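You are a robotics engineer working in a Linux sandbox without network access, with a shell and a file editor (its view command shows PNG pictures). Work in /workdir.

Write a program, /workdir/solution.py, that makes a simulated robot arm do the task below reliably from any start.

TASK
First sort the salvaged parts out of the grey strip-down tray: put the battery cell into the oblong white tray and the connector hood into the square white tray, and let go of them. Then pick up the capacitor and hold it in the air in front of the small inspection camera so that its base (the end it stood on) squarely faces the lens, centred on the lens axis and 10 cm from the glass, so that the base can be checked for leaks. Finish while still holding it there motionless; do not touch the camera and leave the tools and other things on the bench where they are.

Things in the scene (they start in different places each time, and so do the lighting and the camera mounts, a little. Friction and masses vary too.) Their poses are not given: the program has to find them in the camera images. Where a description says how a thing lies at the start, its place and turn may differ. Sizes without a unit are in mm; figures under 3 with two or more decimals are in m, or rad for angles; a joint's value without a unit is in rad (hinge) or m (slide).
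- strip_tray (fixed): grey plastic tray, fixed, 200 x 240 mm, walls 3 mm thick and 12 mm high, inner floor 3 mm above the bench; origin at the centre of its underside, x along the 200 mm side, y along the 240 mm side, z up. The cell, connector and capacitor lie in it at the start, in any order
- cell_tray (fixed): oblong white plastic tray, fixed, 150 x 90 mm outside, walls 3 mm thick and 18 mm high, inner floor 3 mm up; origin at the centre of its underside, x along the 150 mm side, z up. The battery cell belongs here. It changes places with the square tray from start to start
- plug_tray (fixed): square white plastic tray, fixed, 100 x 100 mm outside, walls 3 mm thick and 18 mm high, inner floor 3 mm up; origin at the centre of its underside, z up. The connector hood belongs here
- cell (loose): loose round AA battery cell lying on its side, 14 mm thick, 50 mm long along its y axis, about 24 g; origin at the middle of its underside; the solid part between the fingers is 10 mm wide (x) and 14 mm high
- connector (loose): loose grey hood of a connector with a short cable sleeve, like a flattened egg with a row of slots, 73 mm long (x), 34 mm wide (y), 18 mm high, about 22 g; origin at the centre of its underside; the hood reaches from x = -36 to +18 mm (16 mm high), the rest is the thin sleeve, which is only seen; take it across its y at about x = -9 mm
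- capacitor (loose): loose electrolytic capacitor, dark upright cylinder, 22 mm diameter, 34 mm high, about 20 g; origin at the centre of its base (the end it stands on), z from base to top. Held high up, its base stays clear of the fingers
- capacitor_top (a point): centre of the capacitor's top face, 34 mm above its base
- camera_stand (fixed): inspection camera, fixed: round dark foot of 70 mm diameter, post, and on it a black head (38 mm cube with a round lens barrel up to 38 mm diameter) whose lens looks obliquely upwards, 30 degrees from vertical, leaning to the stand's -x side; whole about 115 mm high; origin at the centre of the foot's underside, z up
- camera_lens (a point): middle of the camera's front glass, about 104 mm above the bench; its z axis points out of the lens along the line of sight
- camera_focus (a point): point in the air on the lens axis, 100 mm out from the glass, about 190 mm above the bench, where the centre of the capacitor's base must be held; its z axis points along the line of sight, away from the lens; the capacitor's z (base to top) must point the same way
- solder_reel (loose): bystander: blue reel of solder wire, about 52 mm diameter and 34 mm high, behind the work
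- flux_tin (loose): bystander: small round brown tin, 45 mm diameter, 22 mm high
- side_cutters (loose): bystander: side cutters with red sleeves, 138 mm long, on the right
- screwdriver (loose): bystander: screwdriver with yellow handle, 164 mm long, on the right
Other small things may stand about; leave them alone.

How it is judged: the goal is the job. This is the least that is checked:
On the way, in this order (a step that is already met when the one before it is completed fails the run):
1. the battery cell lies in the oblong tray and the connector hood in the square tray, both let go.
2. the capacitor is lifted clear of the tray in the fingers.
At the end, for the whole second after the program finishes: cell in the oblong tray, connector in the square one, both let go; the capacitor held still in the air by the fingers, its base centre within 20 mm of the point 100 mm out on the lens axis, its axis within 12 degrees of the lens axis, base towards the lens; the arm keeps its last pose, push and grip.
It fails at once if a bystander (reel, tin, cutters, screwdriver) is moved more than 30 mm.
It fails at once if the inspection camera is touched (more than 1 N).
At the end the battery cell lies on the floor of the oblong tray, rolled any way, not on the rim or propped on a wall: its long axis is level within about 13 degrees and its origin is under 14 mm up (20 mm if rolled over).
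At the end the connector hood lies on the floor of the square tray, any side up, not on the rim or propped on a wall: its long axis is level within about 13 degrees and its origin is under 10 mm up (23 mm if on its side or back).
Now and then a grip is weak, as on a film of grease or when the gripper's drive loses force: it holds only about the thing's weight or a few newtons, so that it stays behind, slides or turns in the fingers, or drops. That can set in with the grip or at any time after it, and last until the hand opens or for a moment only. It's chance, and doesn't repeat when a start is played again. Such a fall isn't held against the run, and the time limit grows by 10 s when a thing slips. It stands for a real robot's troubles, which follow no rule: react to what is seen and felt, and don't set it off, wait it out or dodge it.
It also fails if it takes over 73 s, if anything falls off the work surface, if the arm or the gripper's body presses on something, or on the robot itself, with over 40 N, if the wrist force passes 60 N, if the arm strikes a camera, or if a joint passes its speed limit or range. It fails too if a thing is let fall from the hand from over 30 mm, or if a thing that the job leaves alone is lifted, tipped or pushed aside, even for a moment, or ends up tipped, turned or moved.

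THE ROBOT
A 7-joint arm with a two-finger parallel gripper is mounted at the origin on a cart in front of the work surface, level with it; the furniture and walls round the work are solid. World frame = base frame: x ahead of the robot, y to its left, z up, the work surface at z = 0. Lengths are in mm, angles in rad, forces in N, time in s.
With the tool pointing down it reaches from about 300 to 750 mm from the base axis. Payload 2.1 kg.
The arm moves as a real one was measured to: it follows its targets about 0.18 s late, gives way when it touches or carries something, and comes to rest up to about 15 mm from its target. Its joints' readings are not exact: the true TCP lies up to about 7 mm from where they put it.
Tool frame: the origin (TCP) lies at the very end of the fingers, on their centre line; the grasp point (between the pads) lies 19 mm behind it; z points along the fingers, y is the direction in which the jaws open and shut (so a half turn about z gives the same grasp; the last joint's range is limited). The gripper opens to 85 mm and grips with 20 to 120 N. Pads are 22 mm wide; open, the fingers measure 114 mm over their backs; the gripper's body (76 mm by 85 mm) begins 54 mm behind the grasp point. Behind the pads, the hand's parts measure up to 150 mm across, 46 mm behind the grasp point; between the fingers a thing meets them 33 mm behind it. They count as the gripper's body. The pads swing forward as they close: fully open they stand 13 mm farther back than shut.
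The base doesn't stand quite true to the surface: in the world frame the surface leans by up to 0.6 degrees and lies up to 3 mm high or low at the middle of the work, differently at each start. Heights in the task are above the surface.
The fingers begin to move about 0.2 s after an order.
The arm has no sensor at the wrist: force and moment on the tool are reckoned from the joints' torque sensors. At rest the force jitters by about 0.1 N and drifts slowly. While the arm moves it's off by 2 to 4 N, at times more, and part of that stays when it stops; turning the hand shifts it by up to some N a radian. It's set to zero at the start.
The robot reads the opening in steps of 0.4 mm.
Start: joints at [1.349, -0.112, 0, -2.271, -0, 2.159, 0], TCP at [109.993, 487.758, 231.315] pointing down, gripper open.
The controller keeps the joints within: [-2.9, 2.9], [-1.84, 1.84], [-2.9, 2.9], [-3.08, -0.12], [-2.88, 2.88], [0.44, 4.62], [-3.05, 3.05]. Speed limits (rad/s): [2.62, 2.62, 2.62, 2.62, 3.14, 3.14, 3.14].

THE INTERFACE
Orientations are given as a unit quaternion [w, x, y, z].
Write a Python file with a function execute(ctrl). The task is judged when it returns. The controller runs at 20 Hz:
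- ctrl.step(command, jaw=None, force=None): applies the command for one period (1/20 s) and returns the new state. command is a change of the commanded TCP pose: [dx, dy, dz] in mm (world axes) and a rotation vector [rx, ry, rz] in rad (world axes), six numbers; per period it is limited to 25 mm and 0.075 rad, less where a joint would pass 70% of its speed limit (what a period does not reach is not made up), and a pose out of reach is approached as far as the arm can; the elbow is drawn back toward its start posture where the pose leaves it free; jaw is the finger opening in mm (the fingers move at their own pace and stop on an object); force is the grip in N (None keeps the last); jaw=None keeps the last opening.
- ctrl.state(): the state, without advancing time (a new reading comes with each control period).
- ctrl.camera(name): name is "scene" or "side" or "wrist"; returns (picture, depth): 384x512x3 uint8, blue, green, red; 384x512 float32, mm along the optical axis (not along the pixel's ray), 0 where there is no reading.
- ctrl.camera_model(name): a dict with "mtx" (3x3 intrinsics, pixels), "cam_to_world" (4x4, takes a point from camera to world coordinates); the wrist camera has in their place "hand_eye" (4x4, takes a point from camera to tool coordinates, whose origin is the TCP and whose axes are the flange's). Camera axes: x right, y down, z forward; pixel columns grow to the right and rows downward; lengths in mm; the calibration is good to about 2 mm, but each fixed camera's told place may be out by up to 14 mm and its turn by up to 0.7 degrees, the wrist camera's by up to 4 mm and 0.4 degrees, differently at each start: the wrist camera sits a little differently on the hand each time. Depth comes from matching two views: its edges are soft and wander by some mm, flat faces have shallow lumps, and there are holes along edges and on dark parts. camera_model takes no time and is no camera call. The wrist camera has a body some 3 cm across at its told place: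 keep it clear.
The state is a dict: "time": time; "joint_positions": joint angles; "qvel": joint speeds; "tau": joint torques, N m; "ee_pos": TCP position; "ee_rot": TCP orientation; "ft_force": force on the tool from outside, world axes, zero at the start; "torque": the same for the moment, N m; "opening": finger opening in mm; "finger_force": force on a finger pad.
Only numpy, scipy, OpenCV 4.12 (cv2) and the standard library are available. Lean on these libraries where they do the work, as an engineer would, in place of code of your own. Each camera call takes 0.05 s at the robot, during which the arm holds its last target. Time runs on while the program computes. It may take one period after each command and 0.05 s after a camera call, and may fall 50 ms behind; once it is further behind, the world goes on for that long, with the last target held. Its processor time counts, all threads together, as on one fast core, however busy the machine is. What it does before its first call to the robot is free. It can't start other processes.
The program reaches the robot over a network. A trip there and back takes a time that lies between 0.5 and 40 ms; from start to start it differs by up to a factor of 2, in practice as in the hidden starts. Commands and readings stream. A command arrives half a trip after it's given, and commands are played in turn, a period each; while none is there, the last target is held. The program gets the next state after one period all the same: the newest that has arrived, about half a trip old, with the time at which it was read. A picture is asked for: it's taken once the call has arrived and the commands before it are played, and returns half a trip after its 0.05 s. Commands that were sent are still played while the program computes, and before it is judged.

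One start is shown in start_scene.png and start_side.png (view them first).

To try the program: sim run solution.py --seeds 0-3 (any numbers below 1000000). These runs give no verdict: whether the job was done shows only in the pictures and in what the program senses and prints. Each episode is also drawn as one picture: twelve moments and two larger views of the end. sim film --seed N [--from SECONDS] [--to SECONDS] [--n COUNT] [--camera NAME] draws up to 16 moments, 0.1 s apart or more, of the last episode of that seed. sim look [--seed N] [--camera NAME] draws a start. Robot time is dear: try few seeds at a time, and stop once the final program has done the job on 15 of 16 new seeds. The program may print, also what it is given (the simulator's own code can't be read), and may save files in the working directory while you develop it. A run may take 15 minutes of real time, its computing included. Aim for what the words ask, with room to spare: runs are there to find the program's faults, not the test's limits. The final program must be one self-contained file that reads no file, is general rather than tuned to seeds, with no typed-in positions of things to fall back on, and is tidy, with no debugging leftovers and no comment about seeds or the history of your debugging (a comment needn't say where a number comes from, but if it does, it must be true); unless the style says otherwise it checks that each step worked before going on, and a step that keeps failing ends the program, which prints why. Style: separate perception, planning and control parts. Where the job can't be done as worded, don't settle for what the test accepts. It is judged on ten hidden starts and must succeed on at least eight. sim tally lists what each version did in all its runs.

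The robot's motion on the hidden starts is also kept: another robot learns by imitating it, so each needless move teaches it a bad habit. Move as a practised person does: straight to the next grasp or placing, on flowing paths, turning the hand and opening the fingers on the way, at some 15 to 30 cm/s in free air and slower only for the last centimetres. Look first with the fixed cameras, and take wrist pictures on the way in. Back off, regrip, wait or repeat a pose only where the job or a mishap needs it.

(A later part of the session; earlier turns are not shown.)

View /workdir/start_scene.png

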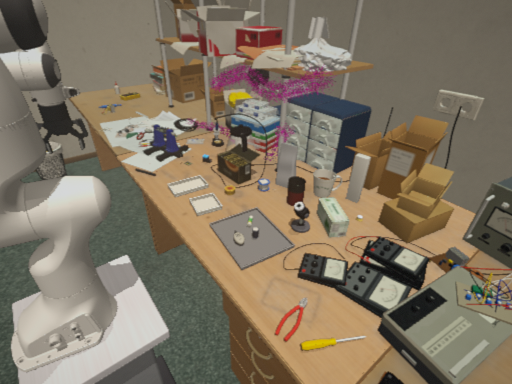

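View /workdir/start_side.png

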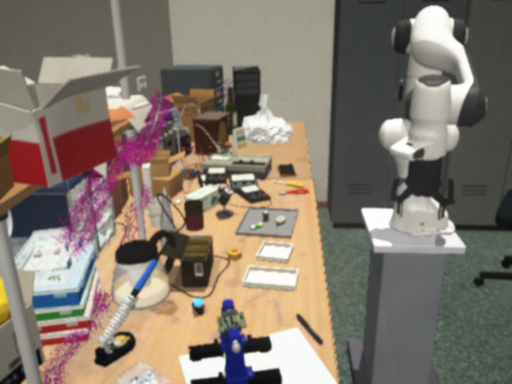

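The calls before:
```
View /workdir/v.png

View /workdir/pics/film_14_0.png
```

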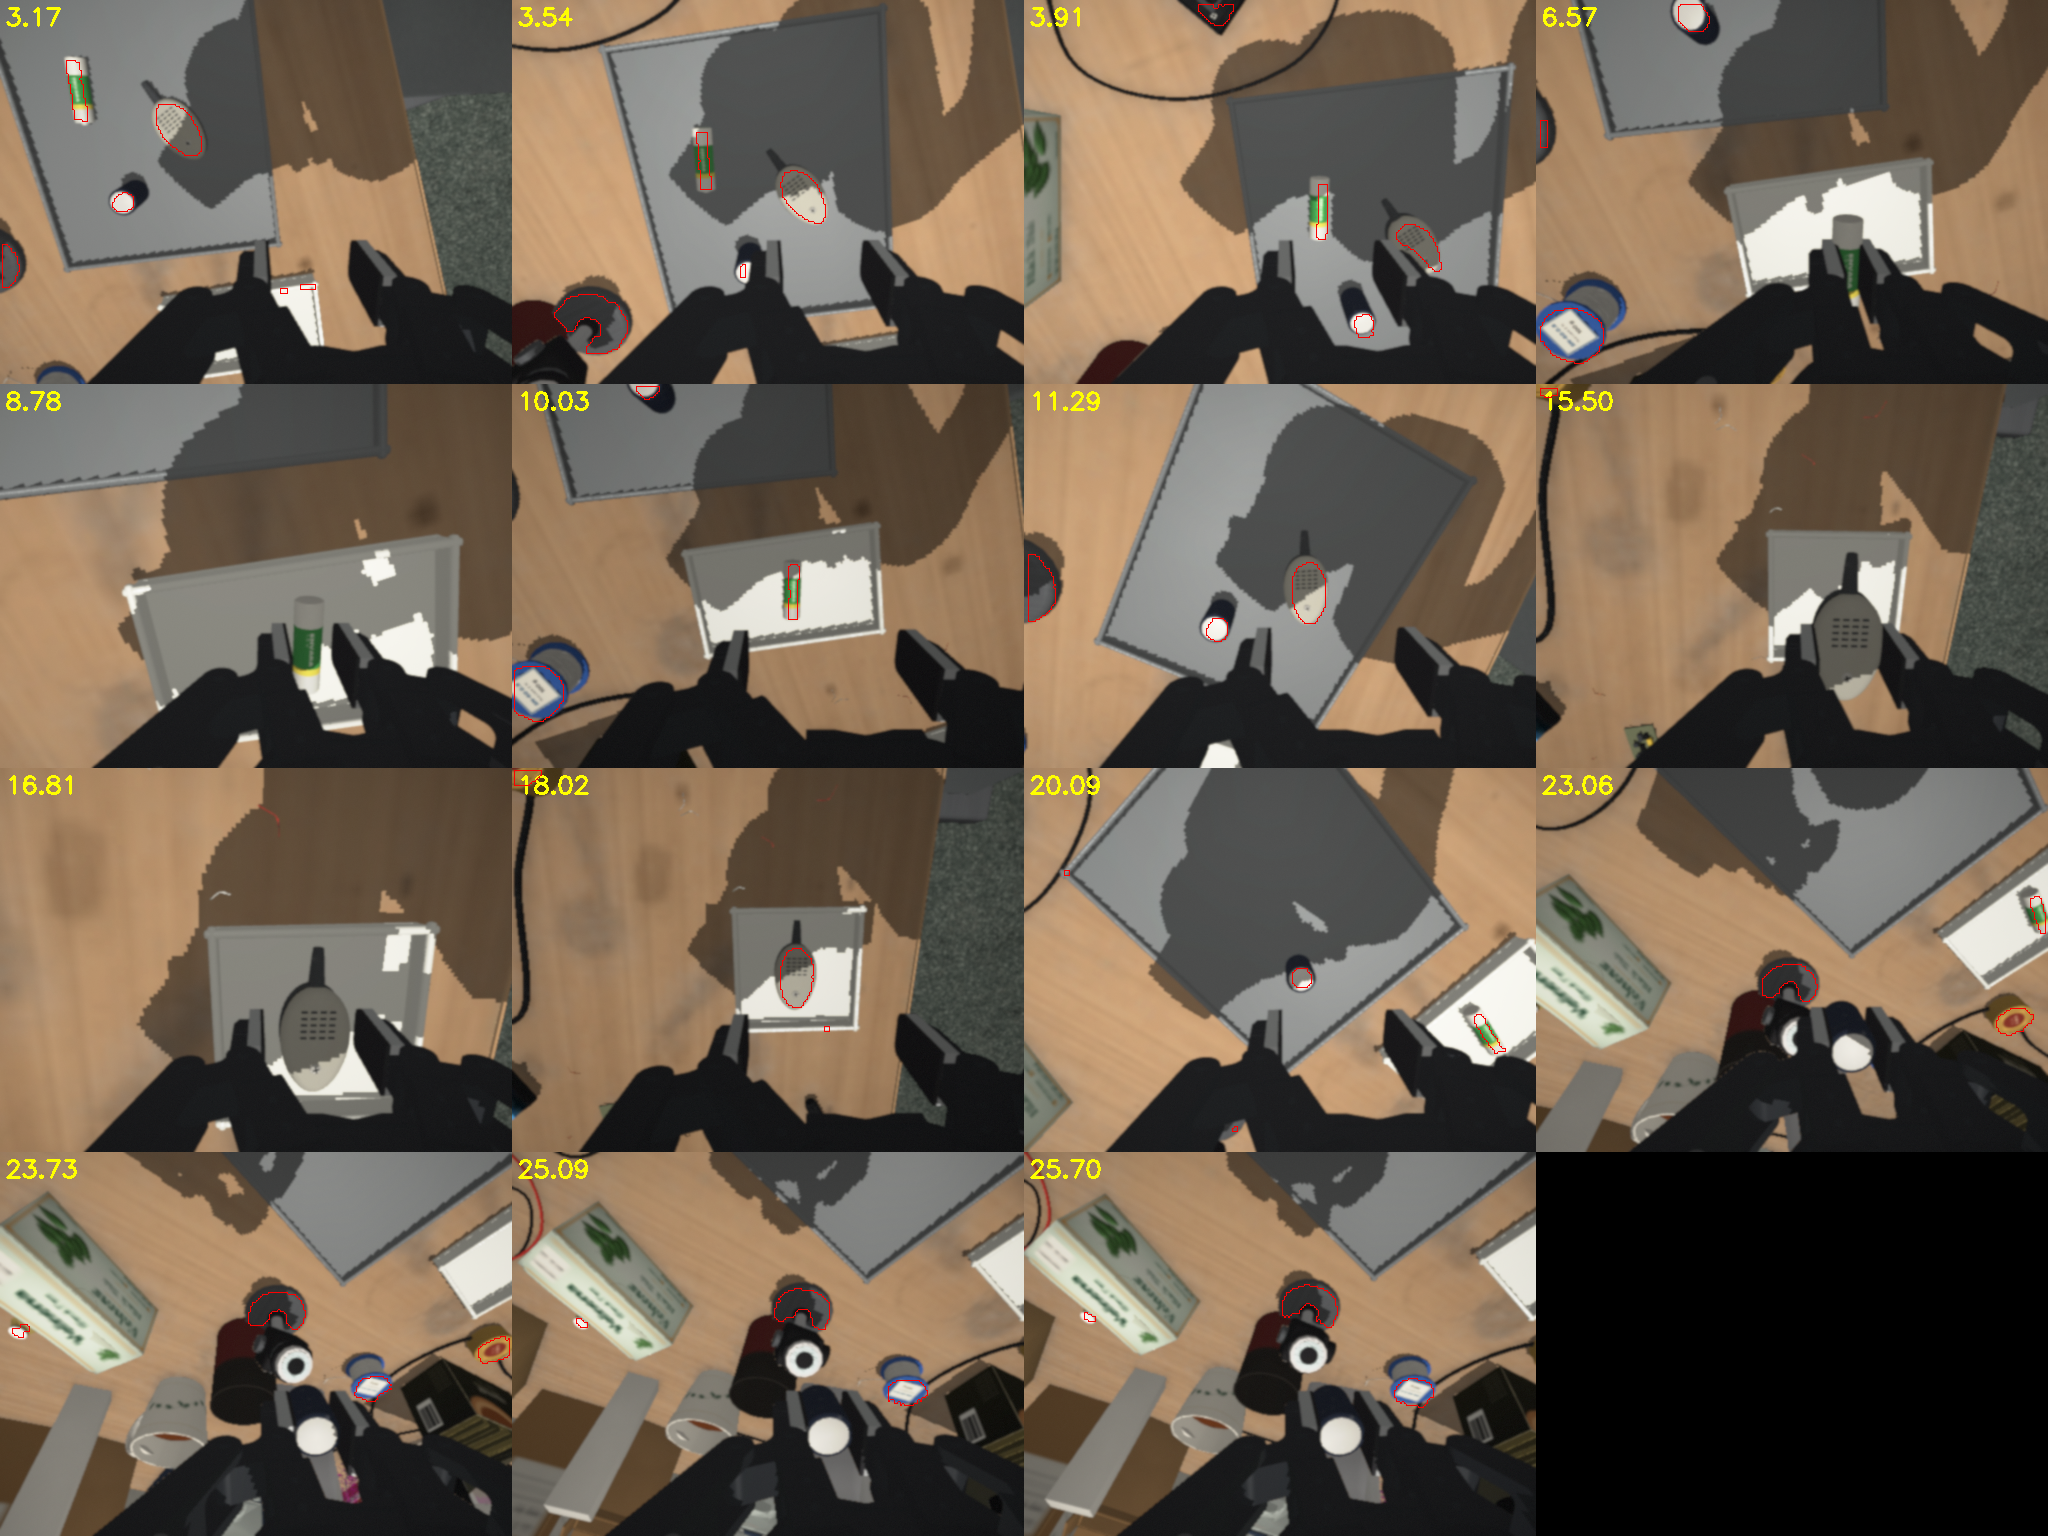

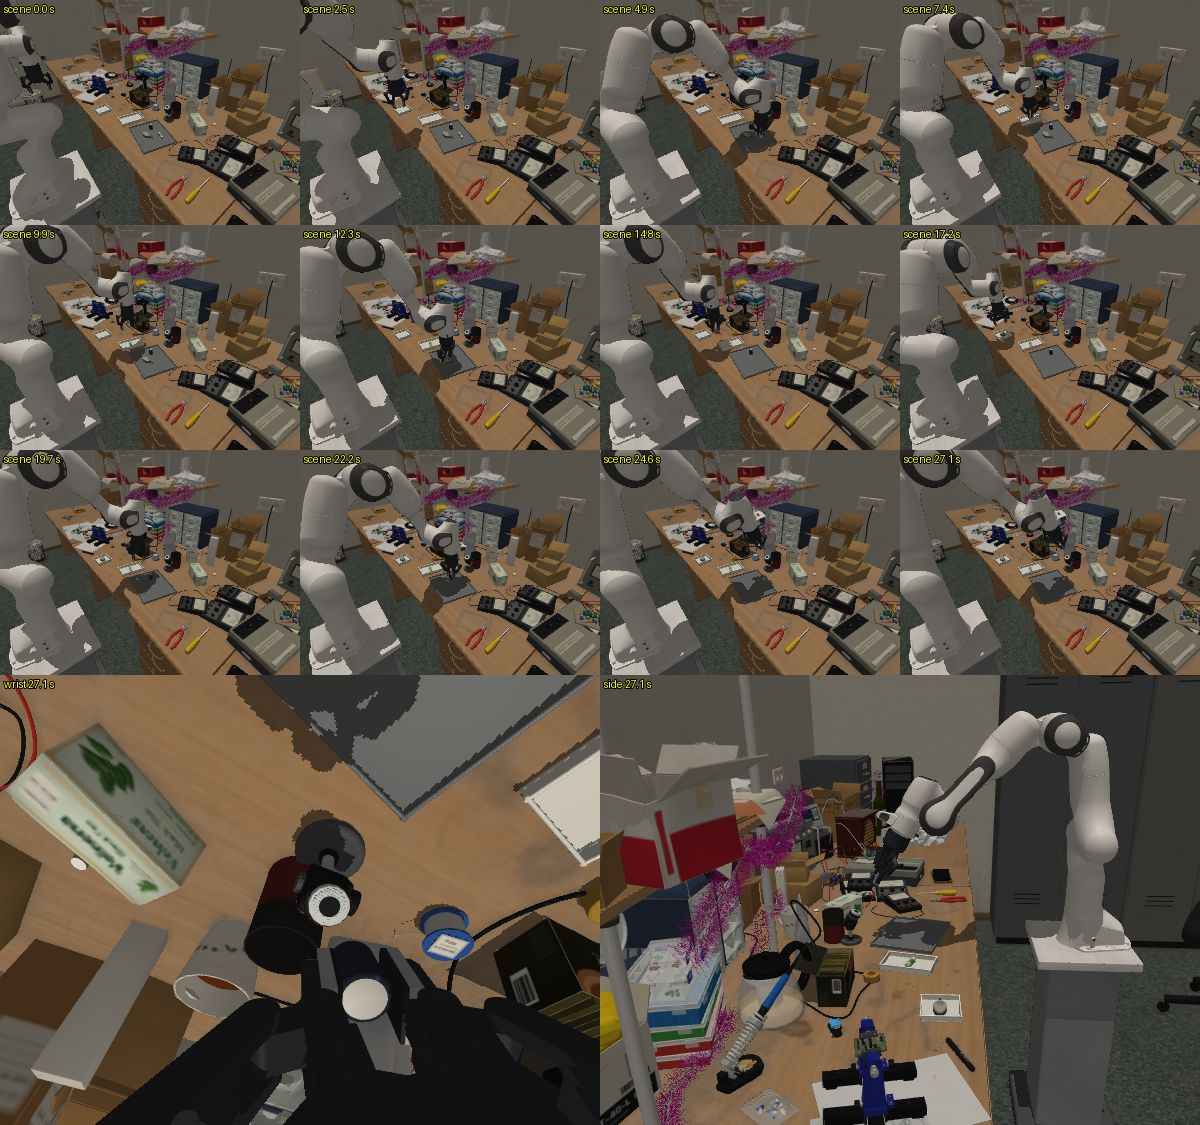

